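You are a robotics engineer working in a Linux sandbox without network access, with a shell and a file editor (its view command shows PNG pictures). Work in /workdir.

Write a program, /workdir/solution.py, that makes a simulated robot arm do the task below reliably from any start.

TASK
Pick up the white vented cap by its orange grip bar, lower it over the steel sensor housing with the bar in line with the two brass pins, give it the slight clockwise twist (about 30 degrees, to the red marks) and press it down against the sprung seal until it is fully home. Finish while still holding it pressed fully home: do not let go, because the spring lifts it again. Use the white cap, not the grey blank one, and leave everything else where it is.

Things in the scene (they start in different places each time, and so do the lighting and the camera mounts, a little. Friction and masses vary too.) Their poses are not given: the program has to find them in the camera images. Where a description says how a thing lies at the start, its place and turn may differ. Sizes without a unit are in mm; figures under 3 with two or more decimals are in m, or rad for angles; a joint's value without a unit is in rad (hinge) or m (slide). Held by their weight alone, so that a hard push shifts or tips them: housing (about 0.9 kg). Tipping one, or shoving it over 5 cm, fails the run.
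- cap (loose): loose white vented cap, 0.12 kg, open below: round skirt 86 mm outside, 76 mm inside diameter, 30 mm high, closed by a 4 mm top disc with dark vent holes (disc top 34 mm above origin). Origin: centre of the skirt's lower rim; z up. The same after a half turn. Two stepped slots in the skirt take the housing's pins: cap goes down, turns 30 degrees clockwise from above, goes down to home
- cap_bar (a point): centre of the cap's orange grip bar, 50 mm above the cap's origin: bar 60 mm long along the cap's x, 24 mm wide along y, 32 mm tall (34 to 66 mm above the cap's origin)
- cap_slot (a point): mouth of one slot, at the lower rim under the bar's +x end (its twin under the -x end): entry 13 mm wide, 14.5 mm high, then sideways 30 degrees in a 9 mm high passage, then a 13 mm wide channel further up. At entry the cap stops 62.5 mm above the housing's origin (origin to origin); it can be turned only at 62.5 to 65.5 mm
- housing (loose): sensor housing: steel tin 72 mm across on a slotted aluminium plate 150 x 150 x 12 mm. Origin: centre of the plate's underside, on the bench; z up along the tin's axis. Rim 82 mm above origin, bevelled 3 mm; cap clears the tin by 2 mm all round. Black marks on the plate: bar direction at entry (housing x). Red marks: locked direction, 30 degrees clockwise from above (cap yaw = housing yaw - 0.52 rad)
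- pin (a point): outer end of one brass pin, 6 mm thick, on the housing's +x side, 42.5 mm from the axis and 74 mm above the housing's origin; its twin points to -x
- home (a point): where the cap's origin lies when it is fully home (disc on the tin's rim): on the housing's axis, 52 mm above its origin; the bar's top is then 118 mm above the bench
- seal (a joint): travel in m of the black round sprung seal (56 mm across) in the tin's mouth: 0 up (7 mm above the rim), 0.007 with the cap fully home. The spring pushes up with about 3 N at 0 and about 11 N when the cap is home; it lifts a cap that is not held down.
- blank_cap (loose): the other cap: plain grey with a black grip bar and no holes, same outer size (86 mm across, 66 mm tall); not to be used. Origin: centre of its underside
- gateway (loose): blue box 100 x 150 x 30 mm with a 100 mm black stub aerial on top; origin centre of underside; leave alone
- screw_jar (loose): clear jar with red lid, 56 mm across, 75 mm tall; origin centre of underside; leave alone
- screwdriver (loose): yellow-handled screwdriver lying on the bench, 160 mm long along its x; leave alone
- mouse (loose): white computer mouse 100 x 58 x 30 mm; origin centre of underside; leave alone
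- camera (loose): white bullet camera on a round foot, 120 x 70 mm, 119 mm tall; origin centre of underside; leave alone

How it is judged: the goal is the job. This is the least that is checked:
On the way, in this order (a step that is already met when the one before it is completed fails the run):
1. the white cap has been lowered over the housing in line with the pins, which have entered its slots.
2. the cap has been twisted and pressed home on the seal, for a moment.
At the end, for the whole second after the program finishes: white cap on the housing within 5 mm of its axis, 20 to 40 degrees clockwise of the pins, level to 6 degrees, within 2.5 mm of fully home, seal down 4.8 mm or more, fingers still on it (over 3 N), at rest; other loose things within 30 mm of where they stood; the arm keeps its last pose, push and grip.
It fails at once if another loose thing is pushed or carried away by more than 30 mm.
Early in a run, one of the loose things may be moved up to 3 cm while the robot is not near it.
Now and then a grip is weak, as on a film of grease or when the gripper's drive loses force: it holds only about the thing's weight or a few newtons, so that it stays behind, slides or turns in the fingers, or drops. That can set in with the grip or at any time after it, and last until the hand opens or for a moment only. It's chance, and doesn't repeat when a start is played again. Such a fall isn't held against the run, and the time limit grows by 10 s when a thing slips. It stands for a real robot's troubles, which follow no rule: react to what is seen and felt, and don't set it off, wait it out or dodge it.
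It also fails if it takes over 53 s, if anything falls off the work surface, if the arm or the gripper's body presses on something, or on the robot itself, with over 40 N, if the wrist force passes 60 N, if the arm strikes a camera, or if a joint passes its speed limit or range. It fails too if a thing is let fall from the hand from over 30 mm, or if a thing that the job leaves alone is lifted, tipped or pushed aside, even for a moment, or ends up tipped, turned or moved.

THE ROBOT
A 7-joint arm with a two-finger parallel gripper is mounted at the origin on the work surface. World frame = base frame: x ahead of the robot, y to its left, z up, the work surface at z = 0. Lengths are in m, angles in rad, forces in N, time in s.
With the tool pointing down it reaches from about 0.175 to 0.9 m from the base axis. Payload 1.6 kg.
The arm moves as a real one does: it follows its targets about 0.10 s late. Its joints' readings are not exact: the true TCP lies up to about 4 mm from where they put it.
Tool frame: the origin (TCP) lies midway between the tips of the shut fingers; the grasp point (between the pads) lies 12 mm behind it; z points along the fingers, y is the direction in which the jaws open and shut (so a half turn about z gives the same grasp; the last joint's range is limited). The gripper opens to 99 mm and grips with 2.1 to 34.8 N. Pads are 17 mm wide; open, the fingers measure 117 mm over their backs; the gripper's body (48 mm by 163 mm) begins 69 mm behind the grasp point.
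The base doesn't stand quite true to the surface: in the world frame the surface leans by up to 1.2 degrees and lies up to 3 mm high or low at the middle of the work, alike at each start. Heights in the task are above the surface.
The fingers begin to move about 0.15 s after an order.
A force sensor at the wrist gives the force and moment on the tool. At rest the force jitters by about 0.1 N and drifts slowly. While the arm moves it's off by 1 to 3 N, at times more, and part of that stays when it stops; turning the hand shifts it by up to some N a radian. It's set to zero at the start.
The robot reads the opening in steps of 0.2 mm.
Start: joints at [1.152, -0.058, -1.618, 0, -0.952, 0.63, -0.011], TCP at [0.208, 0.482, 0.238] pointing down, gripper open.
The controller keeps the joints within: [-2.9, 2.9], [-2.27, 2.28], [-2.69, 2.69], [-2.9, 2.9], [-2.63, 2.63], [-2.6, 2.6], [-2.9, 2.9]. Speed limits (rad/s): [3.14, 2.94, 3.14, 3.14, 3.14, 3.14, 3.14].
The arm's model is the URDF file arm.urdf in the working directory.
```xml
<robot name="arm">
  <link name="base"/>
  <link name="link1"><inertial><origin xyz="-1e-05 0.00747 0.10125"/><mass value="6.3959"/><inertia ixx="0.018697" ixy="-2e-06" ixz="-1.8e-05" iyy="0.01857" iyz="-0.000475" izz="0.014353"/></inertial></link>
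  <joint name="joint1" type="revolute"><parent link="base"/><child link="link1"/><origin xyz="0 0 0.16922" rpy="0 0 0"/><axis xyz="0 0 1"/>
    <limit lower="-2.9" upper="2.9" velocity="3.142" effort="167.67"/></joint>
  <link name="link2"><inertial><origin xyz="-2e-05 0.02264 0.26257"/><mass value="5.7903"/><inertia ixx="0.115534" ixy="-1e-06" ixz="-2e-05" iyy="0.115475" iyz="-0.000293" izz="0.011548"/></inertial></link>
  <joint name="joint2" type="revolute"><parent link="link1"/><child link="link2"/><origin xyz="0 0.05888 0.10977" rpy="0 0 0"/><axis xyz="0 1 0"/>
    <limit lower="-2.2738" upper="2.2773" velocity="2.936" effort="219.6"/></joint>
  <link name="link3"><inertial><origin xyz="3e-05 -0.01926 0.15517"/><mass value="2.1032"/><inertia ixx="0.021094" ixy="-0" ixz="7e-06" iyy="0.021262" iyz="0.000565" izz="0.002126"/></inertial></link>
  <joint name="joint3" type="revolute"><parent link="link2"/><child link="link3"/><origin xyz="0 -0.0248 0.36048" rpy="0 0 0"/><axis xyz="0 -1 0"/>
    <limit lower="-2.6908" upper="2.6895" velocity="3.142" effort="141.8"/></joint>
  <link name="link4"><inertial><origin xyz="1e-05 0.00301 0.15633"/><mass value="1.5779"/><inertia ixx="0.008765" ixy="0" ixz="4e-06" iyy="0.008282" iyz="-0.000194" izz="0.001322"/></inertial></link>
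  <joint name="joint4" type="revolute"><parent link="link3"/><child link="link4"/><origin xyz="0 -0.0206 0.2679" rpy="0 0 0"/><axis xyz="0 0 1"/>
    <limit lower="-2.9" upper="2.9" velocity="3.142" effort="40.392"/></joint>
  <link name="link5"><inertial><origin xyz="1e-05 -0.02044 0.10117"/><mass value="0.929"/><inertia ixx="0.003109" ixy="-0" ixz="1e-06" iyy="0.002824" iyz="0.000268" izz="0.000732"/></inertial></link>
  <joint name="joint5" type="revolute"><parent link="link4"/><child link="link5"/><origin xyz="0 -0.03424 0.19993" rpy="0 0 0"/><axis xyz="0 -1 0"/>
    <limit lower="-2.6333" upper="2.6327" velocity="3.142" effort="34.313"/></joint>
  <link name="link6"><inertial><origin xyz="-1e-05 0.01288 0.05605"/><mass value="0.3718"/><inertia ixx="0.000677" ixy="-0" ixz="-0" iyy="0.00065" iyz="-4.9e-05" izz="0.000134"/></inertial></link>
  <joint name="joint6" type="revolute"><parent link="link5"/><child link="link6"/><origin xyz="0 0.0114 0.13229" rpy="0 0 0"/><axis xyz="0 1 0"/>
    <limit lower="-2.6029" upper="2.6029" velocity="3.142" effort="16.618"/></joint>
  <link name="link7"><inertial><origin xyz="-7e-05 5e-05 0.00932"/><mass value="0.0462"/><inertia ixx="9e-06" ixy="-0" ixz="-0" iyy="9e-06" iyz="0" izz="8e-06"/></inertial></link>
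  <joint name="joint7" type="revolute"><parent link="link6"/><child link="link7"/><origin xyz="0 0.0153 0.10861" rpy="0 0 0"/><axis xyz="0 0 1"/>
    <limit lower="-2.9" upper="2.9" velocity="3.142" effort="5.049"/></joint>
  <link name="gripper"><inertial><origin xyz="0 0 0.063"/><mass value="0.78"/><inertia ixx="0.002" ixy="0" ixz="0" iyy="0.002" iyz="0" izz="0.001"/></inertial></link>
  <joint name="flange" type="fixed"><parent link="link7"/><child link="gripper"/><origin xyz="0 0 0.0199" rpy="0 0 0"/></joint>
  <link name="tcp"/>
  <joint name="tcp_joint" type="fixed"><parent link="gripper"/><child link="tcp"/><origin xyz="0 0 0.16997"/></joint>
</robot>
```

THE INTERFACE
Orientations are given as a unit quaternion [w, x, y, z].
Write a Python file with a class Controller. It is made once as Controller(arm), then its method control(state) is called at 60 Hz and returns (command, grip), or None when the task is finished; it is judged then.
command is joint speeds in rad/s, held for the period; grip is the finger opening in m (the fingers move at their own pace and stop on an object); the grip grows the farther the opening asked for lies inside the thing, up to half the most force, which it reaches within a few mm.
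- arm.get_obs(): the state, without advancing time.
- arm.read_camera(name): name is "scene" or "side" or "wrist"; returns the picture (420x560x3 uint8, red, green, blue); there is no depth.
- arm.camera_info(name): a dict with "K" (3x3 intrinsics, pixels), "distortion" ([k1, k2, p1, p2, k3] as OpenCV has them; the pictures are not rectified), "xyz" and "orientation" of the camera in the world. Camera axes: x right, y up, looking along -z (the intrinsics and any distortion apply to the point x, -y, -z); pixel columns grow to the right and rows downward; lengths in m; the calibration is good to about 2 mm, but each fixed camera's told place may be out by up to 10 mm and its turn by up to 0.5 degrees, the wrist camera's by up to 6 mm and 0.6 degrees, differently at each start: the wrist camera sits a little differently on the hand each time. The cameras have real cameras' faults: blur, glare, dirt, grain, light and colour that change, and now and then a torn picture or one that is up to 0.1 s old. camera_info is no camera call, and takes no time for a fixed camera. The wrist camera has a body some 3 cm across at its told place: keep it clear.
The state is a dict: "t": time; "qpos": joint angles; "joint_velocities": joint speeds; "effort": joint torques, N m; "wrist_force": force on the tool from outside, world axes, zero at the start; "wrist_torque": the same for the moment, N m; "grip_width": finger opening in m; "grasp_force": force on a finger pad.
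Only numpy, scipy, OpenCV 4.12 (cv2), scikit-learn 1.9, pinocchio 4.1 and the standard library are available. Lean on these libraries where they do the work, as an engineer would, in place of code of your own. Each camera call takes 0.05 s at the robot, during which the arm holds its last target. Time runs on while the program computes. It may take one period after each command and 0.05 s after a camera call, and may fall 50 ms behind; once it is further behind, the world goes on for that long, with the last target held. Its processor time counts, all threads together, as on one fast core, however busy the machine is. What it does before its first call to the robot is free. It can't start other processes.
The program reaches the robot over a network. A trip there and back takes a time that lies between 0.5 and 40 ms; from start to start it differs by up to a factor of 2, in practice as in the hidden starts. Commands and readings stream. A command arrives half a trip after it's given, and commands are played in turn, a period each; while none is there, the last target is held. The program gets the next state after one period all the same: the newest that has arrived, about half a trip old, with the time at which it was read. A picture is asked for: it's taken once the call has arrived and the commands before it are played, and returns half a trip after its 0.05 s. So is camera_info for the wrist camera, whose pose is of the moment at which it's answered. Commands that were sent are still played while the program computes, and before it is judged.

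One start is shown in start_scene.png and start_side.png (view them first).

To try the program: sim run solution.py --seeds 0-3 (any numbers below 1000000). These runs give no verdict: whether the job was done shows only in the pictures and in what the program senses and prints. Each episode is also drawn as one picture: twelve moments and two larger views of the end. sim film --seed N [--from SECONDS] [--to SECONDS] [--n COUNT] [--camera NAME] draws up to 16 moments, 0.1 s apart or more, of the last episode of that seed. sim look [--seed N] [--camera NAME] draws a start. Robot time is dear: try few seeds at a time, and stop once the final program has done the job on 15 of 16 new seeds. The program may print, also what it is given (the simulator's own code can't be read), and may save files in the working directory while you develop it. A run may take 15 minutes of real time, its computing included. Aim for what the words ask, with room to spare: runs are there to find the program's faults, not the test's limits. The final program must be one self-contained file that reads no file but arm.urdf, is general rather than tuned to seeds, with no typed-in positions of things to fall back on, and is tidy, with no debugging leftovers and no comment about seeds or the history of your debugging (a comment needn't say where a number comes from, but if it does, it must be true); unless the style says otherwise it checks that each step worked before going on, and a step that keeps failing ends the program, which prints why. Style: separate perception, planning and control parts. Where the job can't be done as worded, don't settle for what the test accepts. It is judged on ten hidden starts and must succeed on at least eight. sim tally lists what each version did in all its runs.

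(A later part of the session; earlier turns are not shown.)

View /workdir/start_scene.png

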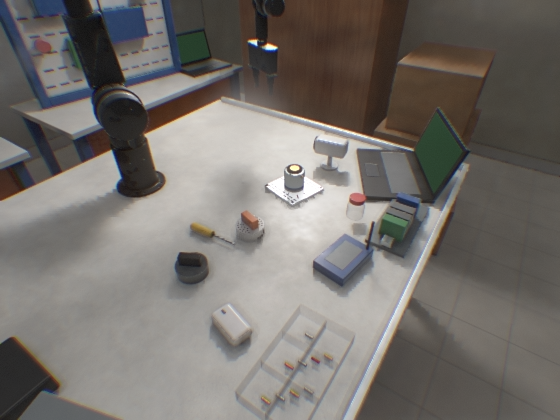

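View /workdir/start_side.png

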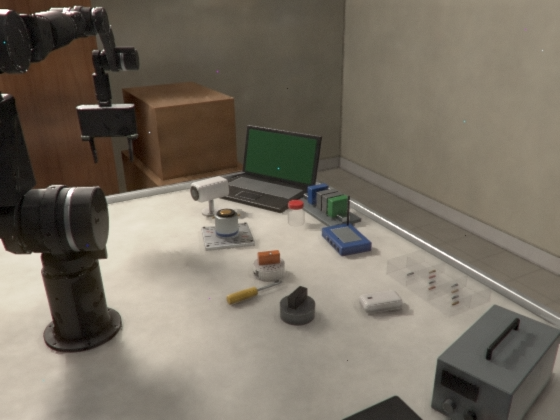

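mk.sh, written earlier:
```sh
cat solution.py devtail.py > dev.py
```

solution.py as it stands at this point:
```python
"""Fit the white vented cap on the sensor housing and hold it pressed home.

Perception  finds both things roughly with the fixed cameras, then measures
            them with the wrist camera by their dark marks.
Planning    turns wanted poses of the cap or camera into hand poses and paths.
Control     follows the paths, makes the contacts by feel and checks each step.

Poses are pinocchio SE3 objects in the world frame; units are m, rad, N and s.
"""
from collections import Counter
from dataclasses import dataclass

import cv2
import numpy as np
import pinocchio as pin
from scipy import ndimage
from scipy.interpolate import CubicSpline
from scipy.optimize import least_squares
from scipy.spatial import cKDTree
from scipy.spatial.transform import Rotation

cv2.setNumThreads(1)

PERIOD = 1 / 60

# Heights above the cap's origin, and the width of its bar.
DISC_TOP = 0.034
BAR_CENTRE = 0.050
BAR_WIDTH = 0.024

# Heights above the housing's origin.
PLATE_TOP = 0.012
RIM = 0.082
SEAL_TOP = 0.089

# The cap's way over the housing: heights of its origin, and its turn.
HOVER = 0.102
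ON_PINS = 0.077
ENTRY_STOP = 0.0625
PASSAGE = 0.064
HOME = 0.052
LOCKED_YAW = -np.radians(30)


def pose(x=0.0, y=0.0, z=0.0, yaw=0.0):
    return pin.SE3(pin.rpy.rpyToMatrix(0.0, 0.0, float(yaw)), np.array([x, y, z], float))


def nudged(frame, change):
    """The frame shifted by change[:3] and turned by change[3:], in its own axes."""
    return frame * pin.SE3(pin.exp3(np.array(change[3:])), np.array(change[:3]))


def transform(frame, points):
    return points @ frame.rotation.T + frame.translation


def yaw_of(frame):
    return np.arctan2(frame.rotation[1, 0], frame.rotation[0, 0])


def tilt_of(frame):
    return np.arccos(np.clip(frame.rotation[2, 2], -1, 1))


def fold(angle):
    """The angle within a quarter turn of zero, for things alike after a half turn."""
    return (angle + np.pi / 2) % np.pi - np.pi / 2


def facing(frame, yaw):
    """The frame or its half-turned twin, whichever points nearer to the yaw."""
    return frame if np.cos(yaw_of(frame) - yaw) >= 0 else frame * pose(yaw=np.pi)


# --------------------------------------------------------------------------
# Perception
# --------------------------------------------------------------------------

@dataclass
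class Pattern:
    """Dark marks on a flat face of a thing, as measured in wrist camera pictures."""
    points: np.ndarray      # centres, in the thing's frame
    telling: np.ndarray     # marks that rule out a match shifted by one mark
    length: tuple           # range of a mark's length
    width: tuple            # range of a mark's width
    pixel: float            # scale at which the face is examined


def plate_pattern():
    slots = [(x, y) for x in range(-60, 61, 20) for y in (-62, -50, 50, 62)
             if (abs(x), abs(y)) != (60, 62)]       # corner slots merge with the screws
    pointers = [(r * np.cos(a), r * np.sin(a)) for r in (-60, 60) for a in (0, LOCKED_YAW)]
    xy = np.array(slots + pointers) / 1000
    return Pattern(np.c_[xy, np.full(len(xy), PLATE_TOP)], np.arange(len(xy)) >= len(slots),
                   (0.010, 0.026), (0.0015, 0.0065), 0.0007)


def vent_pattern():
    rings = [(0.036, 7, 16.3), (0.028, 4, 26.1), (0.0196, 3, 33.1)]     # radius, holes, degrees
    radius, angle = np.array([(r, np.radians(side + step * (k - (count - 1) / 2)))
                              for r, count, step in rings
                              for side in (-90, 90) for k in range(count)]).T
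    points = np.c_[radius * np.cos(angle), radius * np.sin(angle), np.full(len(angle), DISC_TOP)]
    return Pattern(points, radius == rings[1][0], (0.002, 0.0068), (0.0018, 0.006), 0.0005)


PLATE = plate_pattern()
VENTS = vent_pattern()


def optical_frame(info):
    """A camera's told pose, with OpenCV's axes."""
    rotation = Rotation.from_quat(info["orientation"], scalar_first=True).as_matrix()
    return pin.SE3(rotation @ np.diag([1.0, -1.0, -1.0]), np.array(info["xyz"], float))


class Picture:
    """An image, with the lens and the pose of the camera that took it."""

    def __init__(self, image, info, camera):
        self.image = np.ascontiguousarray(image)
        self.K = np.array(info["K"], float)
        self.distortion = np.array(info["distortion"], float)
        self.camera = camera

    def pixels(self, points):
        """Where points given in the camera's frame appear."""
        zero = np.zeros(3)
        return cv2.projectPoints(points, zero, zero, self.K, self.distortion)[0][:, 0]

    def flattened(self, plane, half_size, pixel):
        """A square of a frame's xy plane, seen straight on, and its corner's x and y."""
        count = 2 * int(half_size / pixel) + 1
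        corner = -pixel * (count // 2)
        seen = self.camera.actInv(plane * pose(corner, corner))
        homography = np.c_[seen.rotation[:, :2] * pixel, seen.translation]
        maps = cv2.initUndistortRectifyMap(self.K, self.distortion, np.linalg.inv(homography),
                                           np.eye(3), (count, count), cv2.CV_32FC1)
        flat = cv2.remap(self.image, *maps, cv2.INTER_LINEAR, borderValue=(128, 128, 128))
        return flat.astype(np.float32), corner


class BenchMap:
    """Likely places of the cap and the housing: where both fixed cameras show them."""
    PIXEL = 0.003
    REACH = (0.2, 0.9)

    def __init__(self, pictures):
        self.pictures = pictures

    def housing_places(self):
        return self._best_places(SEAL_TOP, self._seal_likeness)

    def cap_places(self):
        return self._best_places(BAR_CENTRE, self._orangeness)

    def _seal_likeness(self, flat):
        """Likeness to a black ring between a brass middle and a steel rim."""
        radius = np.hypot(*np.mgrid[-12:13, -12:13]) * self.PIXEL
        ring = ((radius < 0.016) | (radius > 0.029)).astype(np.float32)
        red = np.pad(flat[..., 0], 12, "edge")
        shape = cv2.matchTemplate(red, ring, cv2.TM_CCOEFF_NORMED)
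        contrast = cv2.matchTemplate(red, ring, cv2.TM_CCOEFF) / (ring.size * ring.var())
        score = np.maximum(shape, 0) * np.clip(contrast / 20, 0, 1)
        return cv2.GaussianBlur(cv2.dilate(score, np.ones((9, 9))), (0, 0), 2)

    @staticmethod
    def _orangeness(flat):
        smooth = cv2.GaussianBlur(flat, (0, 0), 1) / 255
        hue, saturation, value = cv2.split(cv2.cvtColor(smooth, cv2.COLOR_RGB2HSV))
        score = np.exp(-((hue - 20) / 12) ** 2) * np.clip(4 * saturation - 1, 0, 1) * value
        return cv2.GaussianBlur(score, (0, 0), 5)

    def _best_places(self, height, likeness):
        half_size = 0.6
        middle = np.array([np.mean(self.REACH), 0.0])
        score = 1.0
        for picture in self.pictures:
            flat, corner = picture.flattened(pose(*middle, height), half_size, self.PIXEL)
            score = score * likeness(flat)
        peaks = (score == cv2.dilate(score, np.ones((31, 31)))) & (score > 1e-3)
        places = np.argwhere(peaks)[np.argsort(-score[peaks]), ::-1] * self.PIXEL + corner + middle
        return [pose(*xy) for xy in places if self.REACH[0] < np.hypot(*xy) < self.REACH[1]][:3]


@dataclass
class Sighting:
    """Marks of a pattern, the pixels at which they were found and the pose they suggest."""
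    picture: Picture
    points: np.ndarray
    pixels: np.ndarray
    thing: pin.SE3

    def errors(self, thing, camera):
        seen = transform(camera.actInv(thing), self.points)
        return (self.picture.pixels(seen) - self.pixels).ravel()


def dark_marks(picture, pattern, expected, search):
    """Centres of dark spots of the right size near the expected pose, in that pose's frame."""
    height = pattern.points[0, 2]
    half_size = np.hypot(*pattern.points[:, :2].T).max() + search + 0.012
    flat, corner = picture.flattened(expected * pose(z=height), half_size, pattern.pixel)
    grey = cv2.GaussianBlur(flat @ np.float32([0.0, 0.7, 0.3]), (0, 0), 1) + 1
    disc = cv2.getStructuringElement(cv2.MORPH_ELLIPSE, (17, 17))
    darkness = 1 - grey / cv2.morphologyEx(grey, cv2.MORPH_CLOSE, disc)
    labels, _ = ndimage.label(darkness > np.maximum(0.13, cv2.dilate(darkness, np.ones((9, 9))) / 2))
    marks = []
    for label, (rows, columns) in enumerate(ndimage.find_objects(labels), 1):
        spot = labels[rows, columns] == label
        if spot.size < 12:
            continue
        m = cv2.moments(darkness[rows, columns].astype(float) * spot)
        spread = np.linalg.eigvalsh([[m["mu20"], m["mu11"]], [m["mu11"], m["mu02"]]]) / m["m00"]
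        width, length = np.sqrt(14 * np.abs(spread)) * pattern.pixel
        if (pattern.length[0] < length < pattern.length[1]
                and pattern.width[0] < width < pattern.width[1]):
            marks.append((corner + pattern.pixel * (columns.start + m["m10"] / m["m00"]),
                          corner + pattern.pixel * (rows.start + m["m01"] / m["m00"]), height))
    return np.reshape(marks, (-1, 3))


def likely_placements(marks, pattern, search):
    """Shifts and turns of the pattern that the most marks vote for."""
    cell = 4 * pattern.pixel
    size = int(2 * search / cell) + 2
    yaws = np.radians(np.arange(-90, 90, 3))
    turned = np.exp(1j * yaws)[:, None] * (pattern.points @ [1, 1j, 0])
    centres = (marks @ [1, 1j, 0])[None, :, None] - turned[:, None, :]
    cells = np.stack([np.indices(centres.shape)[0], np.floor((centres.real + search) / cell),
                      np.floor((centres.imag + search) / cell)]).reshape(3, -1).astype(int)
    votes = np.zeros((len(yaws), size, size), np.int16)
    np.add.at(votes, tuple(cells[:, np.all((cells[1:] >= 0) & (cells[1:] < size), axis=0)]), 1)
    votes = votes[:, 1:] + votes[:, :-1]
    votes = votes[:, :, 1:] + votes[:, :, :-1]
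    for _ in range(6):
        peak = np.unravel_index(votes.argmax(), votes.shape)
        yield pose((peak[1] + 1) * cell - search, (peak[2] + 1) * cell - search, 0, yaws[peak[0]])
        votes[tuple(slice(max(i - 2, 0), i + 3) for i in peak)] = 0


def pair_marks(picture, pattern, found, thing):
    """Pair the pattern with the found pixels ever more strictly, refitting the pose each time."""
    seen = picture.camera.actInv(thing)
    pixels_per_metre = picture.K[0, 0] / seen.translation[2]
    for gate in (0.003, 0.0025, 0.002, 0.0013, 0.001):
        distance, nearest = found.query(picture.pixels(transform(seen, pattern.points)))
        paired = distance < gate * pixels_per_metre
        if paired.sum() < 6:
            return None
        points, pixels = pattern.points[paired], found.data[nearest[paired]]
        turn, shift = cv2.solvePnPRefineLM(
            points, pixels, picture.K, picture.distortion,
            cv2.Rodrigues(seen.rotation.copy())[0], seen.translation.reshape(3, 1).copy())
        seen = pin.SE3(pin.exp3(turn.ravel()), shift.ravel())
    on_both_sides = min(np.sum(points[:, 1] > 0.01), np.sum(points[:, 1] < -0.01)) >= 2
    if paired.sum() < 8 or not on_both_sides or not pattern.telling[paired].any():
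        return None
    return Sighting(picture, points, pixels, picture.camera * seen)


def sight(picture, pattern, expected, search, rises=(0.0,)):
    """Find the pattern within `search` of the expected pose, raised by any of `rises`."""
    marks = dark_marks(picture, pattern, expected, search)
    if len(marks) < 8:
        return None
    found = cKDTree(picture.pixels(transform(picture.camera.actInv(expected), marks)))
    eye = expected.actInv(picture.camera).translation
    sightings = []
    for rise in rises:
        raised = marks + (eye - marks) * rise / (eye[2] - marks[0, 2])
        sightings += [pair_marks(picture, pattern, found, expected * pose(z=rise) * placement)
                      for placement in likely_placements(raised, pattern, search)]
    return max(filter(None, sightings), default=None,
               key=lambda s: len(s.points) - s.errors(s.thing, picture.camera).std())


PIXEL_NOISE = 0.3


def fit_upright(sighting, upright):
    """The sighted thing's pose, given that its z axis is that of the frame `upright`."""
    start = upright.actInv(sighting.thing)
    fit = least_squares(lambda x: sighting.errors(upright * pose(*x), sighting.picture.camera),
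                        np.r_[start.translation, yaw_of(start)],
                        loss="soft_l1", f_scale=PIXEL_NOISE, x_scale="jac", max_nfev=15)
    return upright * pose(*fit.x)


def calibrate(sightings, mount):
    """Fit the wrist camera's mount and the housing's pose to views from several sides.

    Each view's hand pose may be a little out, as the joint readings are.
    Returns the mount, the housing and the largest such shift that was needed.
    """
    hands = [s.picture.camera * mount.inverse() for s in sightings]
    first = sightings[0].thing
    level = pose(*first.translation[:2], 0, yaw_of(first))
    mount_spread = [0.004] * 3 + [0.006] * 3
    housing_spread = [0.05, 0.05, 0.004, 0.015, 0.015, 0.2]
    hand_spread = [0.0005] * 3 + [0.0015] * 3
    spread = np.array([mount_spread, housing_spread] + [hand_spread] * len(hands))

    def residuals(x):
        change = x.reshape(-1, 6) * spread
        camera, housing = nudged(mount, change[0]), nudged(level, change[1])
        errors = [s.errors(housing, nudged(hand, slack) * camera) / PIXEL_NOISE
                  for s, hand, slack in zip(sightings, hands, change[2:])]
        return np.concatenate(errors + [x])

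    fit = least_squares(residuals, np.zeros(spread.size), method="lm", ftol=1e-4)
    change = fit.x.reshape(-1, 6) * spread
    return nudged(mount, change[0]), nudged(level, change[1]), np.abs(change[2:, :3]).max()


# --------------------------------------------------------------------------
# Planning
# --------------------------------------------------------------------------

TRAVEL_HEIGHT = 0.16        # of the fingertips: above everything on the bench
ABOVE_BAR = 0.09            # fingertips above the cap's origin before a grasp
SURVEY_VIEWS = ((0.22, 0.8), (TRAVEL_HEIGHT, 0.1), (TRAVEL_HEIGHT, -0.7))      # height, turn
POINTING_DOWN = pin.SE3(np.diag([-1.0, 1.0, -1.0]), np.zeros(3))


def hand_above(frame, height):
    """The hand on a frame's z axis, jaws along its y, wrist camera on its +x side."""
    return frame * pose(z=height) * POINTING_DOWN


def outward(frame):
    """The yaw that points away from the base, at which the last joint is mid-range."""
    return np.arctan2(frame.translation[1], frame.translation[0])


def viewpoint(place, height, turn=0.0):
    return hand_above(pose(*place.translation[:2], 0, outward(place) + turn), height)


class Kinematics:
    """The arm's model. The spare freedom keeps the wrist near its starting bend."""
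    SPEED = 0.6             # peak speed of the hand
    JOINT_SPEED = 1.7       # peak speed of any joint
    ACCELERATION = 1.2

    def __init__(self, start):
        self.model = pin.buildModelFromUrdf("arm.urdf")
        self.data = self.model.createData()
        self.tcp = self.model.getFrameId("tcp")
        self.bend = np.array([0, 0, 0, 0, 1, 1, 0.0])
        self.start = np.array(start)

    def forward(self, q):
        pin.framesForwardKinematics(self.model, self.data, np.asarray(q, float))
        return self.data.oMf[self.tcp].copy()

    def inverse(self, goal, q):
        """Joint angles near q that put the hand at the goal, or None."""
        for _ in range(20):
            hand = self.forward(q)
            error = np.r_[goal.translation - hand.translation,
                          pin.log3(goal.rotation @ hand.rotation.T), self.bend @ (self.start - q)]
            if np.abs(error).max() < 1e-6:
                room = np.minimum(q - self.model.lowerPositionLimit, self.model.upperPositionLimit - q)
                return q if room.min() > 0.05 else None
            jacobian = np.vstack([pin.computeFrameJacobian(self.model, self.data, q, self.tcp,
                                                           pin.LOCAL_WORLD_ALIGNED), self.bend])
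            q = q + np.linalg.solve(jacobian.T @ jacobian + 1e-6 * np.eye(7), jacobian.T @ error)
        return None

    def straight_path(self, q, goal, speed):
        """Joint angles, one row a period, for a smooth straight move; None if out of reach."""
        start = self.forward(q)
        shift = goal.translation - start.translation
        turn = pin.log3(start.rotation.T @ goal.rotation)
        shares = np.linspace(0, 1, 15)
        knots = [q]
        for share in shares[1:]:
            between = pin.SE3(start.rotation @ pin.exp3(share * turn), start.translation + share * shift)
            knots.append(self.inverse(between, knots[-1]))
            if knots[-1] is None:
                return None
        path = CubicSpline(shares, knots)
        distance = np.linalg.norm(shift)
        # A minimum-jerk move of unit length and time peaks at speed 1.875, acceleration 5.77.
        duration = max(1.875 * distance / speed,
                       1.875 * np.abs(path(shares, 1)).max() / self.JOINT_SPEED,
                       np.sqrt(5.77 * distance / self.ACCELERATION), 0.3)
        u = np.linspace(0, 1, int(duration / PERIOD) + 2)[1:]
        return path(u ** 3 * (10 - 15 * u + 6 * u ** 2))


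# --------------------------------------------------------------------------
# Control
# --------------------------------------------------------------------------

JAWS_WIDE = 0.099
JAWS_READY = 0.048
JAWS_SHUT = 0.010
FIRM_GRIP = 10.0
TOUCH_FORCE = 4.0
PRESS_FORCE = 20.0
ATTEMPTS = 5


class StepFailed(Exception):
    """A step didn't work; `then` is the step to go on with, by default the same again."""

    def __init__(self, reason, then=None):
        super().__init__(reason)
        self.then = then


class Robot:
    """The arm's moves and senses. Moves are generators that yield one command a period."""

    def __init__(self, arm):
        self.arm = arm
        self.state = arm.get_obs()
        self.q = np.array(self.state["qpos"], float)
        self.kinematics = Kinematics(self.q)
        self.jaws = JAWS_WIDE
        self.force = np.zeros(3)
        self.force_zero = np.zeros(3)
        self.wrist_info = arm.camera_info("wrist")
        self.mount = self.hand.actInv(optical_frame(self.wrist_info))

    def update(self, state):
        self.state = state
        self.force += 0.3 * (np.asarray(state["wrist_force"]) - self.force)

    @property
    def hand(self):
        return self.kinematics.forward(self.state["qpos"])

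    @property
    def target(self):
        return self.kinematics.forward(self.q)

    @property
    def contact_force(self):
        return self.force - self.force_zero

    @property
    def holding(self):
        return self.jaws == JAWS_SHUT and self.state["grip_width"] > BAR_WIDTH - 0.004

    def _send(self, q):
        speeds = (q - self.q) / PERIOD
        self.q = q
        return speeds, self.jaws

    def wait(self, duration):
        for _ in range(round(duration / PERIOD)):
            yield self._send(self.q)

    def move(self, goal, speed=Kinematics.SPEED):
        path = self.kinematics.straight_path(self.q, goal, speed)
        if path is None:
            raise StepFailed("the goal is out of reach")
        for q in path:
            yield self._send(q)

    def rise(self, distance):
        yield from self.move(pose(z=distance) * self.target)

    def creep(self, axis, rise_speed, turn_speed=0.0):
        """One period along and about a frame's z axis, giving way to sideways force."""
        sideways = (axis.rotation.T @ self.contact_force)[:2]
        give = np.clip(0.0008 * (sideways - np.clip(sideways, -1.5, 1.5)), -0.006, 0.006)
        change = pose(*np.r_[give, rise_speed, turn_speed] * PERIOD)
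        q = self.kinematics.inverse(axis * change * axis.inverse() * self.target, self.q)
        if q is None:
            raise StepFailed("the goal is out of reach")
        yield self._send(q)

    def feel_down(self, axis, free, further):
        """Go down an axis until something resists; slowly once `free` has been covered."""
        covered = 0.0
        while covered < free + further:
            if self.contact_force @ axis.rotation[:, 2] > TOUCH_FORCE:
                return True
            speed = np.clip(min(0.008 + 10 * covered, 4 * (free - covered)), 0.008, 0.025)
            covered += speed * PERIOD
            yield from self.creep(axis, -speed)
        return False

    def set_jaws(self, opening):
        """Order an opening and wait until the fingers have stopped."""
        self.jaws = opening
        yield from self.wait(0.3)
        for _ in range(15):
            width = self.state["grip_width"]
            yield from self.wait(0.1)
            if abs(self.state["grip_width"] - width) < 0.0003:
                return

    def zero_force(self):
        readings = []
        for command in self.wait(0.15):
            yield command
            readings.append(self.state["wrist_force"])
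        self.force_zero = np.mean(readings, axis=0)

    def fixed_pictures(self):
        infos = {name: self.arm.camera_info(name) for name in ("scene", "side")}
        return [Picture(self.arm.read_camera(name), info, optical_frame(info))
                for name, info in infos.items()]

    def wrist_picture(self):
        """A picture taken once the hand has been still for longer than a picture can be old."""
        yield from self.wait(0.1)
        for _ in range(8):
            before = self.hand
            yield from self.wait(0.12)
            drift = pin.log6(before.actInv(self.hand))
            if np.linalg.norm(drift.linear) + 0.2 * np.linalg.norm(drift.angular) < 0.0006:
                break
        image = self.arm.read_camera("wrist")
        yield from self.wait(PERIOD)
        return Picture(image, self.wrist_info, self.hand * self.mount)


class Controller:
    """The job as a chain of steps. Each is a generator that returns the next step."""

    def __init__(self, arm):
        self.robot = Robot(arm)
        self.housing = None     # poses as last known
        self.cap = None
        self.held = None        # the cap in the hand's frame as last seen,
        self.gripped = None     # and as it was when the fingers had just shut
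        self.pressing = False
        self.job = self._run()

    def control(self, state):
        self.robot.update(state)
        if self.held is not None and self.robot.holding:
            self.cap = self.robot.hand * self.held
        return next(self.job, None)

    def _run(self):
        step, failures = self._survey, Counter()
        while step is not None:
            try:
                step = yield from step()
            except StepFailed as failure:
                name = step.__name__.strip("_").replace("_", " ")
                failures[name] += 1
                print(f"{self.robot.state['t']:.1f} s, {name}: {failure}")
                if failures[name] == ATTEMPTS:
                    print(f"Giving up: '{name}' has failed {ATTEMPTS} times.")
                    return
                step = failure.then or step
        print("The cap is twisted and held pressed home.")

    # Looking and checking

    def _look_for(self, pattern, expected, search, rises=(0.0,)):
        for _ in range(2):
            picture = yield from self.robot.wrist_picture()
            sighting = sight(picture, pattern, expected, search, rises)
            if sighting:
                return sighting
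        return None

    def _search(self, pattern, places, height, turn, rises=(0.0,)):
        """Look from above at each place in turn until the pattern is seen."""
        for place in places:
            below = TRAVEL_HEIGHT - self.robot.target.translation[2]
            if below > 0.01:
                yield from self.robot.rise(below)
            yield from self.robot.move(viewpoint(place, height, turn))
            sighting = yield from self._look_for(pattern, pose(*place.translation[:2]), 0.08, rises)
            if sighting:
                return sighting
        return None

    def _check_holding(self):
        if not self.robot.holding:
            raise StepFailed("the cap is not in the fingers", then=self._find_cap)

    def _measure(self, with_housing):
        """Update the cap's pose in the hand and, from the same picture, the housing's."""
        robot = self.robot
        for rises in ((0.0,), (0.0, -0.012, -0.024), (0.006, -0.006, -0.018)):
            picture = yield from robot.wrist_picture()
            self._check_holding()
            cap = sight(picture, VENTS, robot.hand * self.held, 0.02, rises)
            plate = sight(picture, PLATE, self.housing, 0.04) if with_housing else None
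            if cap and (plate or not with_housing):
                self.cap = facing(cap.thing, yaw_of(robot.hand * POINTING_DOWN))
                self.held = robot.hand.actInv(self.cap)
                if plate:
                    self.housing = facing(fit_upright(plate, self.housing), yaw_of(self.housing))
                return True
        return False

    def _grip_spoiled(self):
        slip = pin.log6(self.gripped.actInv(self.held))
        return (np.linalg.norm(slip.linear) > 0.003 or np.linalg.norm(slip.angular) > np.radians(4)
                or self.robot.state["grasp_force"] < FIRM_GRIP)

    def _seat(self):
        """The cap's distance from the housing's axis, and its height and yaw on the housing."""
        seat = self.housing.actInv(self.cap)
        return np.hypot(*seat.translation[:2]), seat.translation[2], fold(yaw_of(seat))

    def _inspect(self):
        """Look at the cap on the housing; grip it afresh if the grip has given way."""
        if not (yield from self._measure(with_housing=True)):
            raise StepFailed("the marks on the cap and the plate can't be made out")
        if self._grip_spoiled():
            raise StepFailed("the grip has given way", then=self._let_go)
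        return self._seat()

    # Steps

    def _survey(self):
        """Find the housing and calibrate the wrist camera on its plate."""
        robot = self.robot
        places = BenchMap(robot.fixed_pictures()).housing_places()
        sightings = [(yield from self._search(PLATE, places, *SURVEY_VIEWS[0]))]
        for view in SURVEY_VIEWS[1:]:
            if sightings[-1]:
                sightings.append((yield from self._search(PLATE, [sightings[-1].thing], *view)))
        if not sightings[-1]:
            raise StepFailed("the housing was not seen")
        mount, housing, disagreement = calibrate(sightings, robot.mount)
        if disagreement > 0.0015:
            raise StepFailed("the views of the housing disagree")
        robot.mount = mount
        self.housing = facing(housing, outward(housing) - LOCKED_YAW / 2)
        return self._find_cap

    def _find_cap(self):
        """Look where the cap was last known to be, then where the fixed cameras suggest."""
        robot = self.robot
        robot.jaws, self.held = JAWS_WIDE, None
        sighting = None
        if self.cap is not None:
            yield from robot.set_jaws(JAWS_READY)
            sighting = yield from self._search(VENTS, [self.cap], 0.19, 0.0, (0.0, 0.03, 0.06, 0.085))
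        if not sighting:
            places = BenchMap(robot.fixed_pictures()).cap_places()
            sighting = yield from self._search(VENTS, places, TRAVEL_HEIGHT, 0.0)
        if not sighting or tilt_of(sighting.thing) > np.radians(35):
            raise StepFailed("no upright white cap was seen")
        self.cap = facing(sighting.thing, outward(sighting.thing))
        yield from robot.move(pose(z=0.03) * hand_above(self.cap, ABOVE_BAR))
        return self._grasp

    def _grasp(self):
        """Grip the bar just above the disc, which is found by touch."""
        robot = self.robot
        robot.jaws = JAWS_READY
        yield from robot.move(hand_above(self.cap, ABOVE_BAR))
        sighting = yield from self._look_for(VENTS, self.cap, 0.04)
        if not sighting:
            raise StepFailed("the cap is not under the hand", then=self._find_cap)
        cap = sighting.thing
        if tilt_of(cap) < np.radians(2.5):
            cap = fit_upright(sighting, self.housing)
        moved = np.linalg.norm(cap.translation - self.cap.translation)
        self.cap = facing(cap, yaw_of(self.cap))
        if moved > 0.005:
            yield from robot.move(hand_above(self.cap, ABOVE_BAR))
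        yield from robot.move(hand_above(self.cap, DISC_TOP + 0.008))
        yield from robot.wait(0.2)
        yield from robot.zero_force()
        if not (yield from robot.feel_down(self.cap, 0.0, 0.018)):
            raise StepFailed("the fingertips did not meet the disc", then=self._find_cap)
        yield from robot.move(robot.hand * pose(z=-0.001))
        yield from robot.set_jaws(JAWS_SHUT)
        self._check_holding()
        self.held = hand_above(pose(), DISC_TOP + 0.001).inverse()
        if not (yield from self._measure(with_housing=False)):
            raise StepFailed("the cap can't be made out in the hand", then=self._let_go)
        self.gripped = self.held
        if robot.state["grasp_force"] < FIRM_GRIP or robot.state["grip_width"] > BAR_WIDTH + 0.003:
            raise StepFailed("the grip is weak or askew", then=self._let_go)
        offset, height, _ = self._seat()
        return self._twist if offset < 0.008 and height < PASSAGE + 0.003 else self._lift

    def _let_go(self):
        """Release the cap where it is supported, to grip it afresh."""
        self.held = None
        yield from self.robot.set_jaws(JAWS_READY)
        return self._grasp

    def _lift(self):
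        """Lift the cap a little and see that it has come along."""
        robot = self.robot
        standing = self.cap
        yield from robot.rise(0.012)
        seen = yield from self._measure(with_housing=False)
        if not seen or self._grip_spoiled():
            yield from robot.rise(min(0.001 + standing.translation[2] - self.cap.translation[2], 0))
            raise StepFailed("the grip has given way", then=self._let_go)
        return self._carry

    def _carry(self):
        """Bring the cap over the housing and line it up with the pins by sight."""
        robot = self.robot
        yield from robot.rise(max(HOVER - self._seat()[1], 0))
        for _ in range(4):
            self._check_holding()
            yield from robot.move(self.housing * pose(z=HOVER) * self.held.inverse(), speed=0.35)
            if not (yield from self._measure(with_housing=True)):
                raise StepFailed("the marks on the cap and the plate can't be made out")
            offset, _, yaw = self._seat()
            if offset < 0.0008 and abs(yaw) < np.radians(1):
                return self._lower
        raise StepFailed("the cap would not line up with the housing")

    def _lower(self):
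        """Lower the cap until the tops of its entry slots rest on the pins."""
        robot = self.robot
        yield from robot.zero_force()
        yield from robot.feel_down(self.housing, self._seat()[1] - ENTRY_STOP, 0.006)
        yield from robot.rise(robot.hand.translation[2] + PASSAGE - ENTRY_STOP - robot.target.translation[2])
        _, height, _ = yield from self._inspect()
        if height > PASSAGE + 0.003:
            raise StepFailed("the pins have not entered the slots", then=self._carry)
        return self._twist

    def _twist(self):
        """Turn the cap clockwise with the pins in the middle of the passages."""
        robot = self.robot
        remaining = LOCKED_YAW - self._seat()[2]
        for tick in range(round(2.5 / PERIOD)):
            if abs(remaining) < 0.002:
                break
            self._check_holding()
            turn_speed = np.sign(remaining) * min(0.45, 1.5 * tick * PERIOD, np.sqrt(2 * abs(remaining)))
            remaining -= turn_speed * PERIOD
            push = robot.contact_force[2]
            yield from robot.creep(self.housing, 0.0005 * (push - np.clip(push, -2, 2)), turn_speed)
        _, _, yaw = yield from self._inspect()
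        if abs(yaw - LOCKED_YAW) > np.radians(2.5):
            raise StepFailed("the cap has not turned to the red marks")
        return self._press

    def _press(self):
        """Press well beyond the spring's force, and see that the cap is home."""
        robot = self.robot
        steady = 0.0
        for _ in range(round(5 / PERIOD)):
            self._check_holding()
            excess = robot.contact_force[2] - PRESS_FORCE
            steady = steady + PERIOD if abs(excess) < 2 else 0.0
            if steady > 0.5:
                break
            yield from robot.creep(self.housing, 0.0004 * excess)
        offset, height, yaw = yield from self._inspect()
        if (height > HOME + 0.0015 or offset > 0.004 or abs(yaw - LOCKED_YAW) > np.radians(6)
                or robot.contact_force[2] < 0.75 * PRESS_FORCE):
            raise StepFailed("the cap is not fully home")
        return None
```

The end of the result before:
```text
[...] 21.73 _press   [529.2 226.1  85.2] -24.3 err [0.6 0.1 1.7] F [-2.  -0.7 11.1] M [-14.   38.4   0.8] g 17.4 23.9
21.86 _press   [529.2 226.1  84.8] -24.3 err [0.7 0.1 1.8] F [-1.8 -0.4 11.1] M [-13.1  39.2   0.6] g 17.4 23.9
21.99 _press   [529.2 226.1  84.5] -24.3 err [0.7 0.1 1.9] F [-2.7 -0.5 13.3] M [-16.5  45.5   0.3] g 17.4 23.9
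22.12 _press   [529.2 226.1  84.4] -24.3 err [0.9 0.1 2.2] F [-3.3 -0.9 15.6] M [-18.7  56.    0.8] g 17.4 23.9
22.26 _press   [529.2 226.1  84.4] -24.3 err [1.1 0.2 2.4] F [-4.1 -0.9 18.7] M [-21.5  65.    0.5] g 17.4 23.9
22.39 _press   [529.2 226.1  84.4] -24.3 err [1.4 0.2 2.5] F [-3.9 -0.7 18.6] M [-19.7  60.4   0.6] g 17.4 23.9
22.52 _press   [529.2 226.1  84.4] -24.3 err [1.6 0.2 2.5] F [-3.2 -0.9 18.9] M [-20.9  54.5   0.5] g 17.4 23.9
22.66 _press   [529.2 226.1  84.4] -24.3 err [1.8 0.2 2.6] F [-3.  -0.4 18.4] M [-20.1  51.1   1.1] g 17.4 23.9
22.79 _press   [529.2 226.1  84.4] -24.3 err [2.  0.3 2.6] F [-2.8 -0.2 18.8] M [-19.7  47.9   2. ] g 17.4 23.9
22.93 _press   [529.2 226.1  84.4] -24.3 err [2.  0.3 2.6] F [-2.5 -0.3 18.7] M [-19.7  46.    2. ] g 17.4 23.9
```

```bash
cd /workdir; sed -i 's/DISC_TOP + 0.008))/DISC_TOP + 0.013), speed=0.13)/; s/feel_down(self.cap, 0.0, 0.018)/feel_down(self.cap, 0.008, 0.014)/' solution.py; sh mk.sh; sim run dev.py --seeds 4-9
```

```text
seed 4: ran (24.25 s, 0.08 s of it while the program computed)
  peaks (forces smoothed over 0.04 s; joint_speed as a share of its limit): {'wrist_N': 17.95, 'joint_speed': 0.52}
  printed:
      11.4 _grasp P24 P21 P23 cal[ 0.7  1.  -3.1  0.1  0.1  0. ] H[519.6 181.7  -3.3  -0.   -0.1 -22.9] 0.10 v24 v25 v19 seat [ 261.2 -138.8    0.9    0.3   -0.2    4.5] held [  0.4  -0.1 -35.4   0.3  -0.1   0.2] F [-0.4  0.3 -1.1] g 17.4 23.9
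      12.0 _lift v19 seat [ 261.8 -138.7   13.9    0.1   -0.3    4.6] held [  0.3  -0.3 -35.5   0.1  -0.1   0.3] F [-0.  -0.2 -0.9] g 17.4 23.9
      14.6 _carry v19 P16 seat [  0.3  -0.1 102.1   0.2  -0.2  -0.1] held [  0.4  -0.2 -35.5   0.2  -0.2   0.3] F [-0.1  0.  -1.2] g 17.4 23.9
      17.6 _lower v19 P16 seat [-0.1 -0.2 63.2  0.2 -0.5 -0.1] held [  0.5  -0.2 -34.9   0.2  -0.6   0.3] F [0.3 0.1 0. ] g 17.7 23.9
      19.5 _twist v19 P16 seat [  0.1   0.2  64.2   0.3  -0.5 -29.9] held [  0.5  -0.1 -34.9   0.3  -0.6   0.2] F [ 0.2 -0.  -0.2] g 17.7 23.9
      22.9 _press v19 P16 seat [  0.2   0.1  52.2   0.2  -0.6 -29.9] held [  0.4  -0.3 -34.8   0.1  -0.6   0.2] F [-2.8 -1.1 18.9] g 25.7 23.9
    The cap is twisted and held pressed home.
    d/r_89874.pkl
seed 5: ran (25.83 s)
  peaks (forces smoothed over 0.04 s; joint_speed as a share of its limit): {'wrist_N': 18.08, 'joint_speed': 0.52}
  printed:
      11.5 _grasp P25 P21 P26 cal[-0.2  3.3 -1.   0.  -0.1 -0. ] H[650.8 155.8  -1.9  -0.    0.2 -11.8] 0.16 v26 v25 v19 seat [-139.5 -451.1   -2.3    0.3   -0.3  -29.9] held [  0.5  -0.1 -34.8   0.3  -0.2  -0.3] F [ 0.4  0.3 -1.4] g 17.4 23.9
      12.5 _lift v19 seat [-139.6 -451.3    9.8    0.1   -0.1  -29.8] held [  0.4  -0.3 -34.8   0.   -0.1  -0.2] F [ 0.2 -0.1 -1.4] g 17.4 23.9
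      16.0 _carry v19 P16 seat [  0.   -0.5 102.4   0.1  -0.2  -0.1] held [  0.4  -0.2 -35.    0.2  -0.2  -0.2] F [ 0.  -0.1 -1.4] g 17.4 23.9
      18.9 _lower v19 P17 seat [-0.4 -0.3 63.   0.2 -0.1 -0.1] held [  0.4  -0.2 -35.    0.2  -0.2  -0.2] F [0.1 0.  0.2] g 17.4 23.9
      20.6 _twist v19 P16 seat [  0.    0.1  63.9   0.2  -0.2 -29.9] held [  0.5  -0.3 -34.9   0.2  -0.2  -0.2] F [ 0.6 -0.1  0. ] g 17.4 23.9
      24.5 _press v19 P16 seat [ -0.   -0.1  51.8   0.   -0.4 -29.8] held [  0.5  -0.5 -34.9  -0.2  -0.3  -0.2] F [-2.5 -1.6 18.7] g 17.4 23.9
    The cap is twisted and held pressed home.
    d/r_82433.pkl
seed 6: ran (31.5 s, 0.06 s of it while the program computed)
  peaks (forces smoothed over 0.04 s; joint_speed as a share of its limit): {'wrist_N': 20.4, 'joint_speed': 0.52}
  printed:
      11.8 _grasp P24 P20 P25 cal[-1.6 -0.8  1.   0.3  0.2  0.1] H[513.6 232.2   1.2  -0.2   0.1  -6.3] 0.19 v27 v24 v19 seat [  60.  -460.4   -1.8    0.1   -0.2  -11. ] held [  0.3   0.1 -31.2   0.1  -0.1  -0.2] F [ 0.3 -0.  -1.6] g 17.4 23.9
      12.7 _lift v19 seat [  59.8 -460.7    7.5   -0.1   -0.1  -10.8] held [  0.2  -0.1 -34.1  -0.1  -0.1   0.1] F [ 0.5 -0.3 -1.5] g 17.4 23.9
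      16.2 _carry v19 P16 seat [  0.4  -0.4 102.2   0.4  -0.4  -0.1] held [  0.4   0.1 -34.1   0.2  -0.4  -0. ] F [ 0.2 -0.2 -1.9] g 17.4 23.9
      19.1 _lower v19 P14 seat [-0.1 -0.1 63.2  0.4 -0.3 -0.2] held [  0.4   0.1 -34.1   0.2  -0.3  -0. ] F [0.  0.3 0.3] g 17.4 23.9
      21.0 _twist v19 P16 seat [ -0.2   0.1  63.9   0.3  -0.3 -29.9] held [  0.3   0.  -34.3   0.1  -0.4   0.1] F [-0.1  0.1  0.1] g 17.4 23.9
    21.0 s, twist: the grip has given way
      27.1 _grasp v25 v19 seat [  0.1   0.2  57.7   0.1  -0.6 -29.8] held [  0.1  -0.1 -30.7   0.   -0.5   0. ] F [ 0.3 -0.4  3.1] g 18.3 23.9
      27.5 _twist v18 P16 seat [  0.    0.1  57.7   0.2  -0.5 -29.9] held [ -0.   -0.1 -30.7   0.1  -0.4   0. ] F [ 0.8 -0.3  3. ] g 18.3 23.9
      30.1 _press v18 P16 seat [  0.1   0.3  51.9   0.2  -0.5 -29.9] held [ -0.   -0.1 -30.6   0.1  -0.4   0. ] F [-1.9 -1.5 19.4] g 19.2 23.9
    The cap is twisted and held pressed home.
    d/r_76746.pkl
seed 7: ran (30.42 s, 0.07 s of it while the program computed)
  peaks (forces smoothed over 0.04 s; joint_speed as a share of its limit): {'wrist_N': 18.15, 'joint_speed': 0.53}
  printed:
    4.3 s, survey: the views of the housing disagree
      16.7 _grasp P22 P23 P23 cal[10.8  5.5  4.3  0.7  1.1 -0.3] H[447.8 241.9  -3.7  -0.6  -0.9 -14.1] 5.55 P22 P21 P23 cal[ 2.  -0.4 -0.7  0.4  0.  -0. ] H[451.6 256.6  -0.5  -0.2  -0.1 -14.6] 0.16 v26 v27 v19 seat [ 225.2 -387.    -1.3    0.3   -0.4   57.6] held [  0.6   0.5 -32.4   0.4  -0.4  -0.2] F [ 0.2  0.1 -0.6] g 17.3 23.9
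      17.6 _lift v18 seat [ 225.3 -387.1   10.7    0.4   -0.4   57.6] held [  0.6   0.5 -32.5   0.4  -0.4  -0.1] F [ 0.2 -0.1 -0.9] g 17.3 23.9
      21.0 _carry v19 P16 seat [  0.2  -0.4 102.3  -0.1  -0.1   0. ] held [  0.6   0.3 -32.4   0.3  -0.5  -0.1] F [-0.1 -0.1 -0.6] g 17.3 23.9
      23.9 _lower v19 P16 seat [-0.1 -0.4 63.5 -0.1 -0.1  0. ] held [  0.7   0.4 -32.4   0.3  -0.5  -0.1] F [ 0.7 -0.  -0.5] g 17.3 23.9
      25.8 _twist v18 P16 seat [ -0.6  -0.1  63.8  -0.1   0.1 -30. ] held [  0.3   0.3 -32.8   0.3  -0.3  -0.1] F [ 0.1 -0.3  0.4] g 17.3 23.9
      29.0 _press v19 P16 seat [ -0.3  -0.1  51.9  -0.2  -0.1 -29.9] held [  0.5   0.2 -32.7   0.1  -0.5   0. ] F [-3.1 -0.9 18.7] g 17.3 23.9
    The cap is twisted and held pressed home.
    d/r_67540.pkl
seed 8: ran (25.72 s, 0.06 s of it while the program computed)
  peaks (forces smoothed over 0.04 s; joint_speed as a share of its limit): {'wrist_N': 18.19, 'joint_speed': 0.52}
  printed:
      11.7 _grasp P25 P24 P23 cal[ 2.5 -2.5 -1.4  0.1 -0.1 -0. ] H[443.1 121.9  -0.6  -0.2   0.2  17.1] 0.11 v28 v27 v16 seat [ -24.9 -483.6   -1.9    0.2    0.5  -32. ] held [ -0.1   0.6 -32.5   0.2   0.5  -0.1] F [-0.3 -0.4 -1.2] g 17.3 23.9
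      12.7 _lift v16 seat [ -25.1 -483.8   10.3    0.2    0.6  -32. ] held [ -0.2   0.5 -32.5   0.2   0.7  -0.1] F [-0.4 -0.6 -1. ] g 17.3 23.9
      16.2 _carry v15 P16 seat [  0.4  -0.3 102.    0.5  -1.   -0.2] held [  0.4   0.8 -32.5   0.7  -0.3  -0.3] F [-0.2 -0.8 -1.4] g 17.3 23.9
      19.1 _lower v15 P16 seat [ 0.  -0.2 63.   0.4 -0.9 -0.2] held [  0.4   0.8 -32.5   0.6  -0.3  -0.3] F [-0.2  0.1  0.3] g 17.3 23.9
      21.0 _twist v17 P17 seat [ -0.2  -0.   63.8   0.   -0.6 -29.7] held [  0.1   0.6 -32.5   0.2   0.1  -0.2] F [-0.1  0.6  0.3] g 17.3 23.9
      24.4 _press v17 P16 seat [ -0.5   0.2  51.8   0.   -0.  -29.8] held [ -0.5   0.5 -32.4   0.1   0.8  -0.2] F [-2.6 -0.5 18.5] g 17.4 23.9
    The cap is twisted and held pressed home.
    d/r_9972.pkl
seed 9: ran (26.2 s)
  peaks (forces smoothed over 0.04 s; joint_speed as a share of its limit): {'wrist_N': 17.64, 'joint_speed': 0.53}
  printed:
      12.7 _grasp P23 P24 P23 cal[-1.2 -1.3 -0.5 -0.2 -0.2 -0. ] H[519.8  66.5  -0.1   0.3   0.1  16.7] 0.05 v25 v25 v19 seat [-259.3 -294.    -0.6   -0.    -0.4   14.8] held [  0.5  -0.2 -32.    0.1  -0.4  -0. ] F [-0.1 -0.1 -1.7] g 17.4 23.9
      13.7 _lift v19 seat [-259.3 -294.    11.4   -0.    -0.4   14.9] held [  0.5  -0.2 -32.1   0.   -0.4  -0. ] F [-0.4  0.  -2. ] g 17.4 23.9
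      16.8 _carry v19 P16 seat [ -0.6  -0.3 101.9   0.1  -0.2  -0. ] held [  0.6  -0.2 -32.1   0.1  -0.6  -0. ] F [-0.5 -0.3 -2. ] g 17.4 23.9
      19.7 _lower v20 P16 seat [-0.4 -0.  63.1  0.  -0.2  0. ] held [  0.6  -0.2 -32.1   0.   -0.6   0. ] F [0.1 0.2 0.3] g 17.4 23.9
      21.6 _twist v19 P16 seat [  0.1   0.2  63.9   0.2  -0.2 -30. ] held [  0.6  -0.2 -32.1   0.2  -0.6  -0.1] F [-0.1  0.6 -0. ] g 17.4 23.9
      24.9 _press v19 P16 seat [  0.2  -0.   52.    0.2  -0.5 -30. ] held [  0.8  -0.3 -32.    0.1  -0.7  -0.1] F [-2.9  1.  18.8] g 17.4 23.9
    The cap is twisted and held pressed home.
    d/r_79378.pkl
seed 4 drawn, picture: /workdir/pics/film_12_4.png
seed 5 drawn, picture: /workdir/pics/film_12_5.png
seed 6 drawn, picture: /workdir/pics/film_12_6.png
seed 7 drawn, picture: /workdir/pics/film_12_7.png
seed 8 drawn, picture: /workdir/pics/film_12_8.png
seed 9 drawn, picture: /workdir/pics/film_12_9.png
6 run
```

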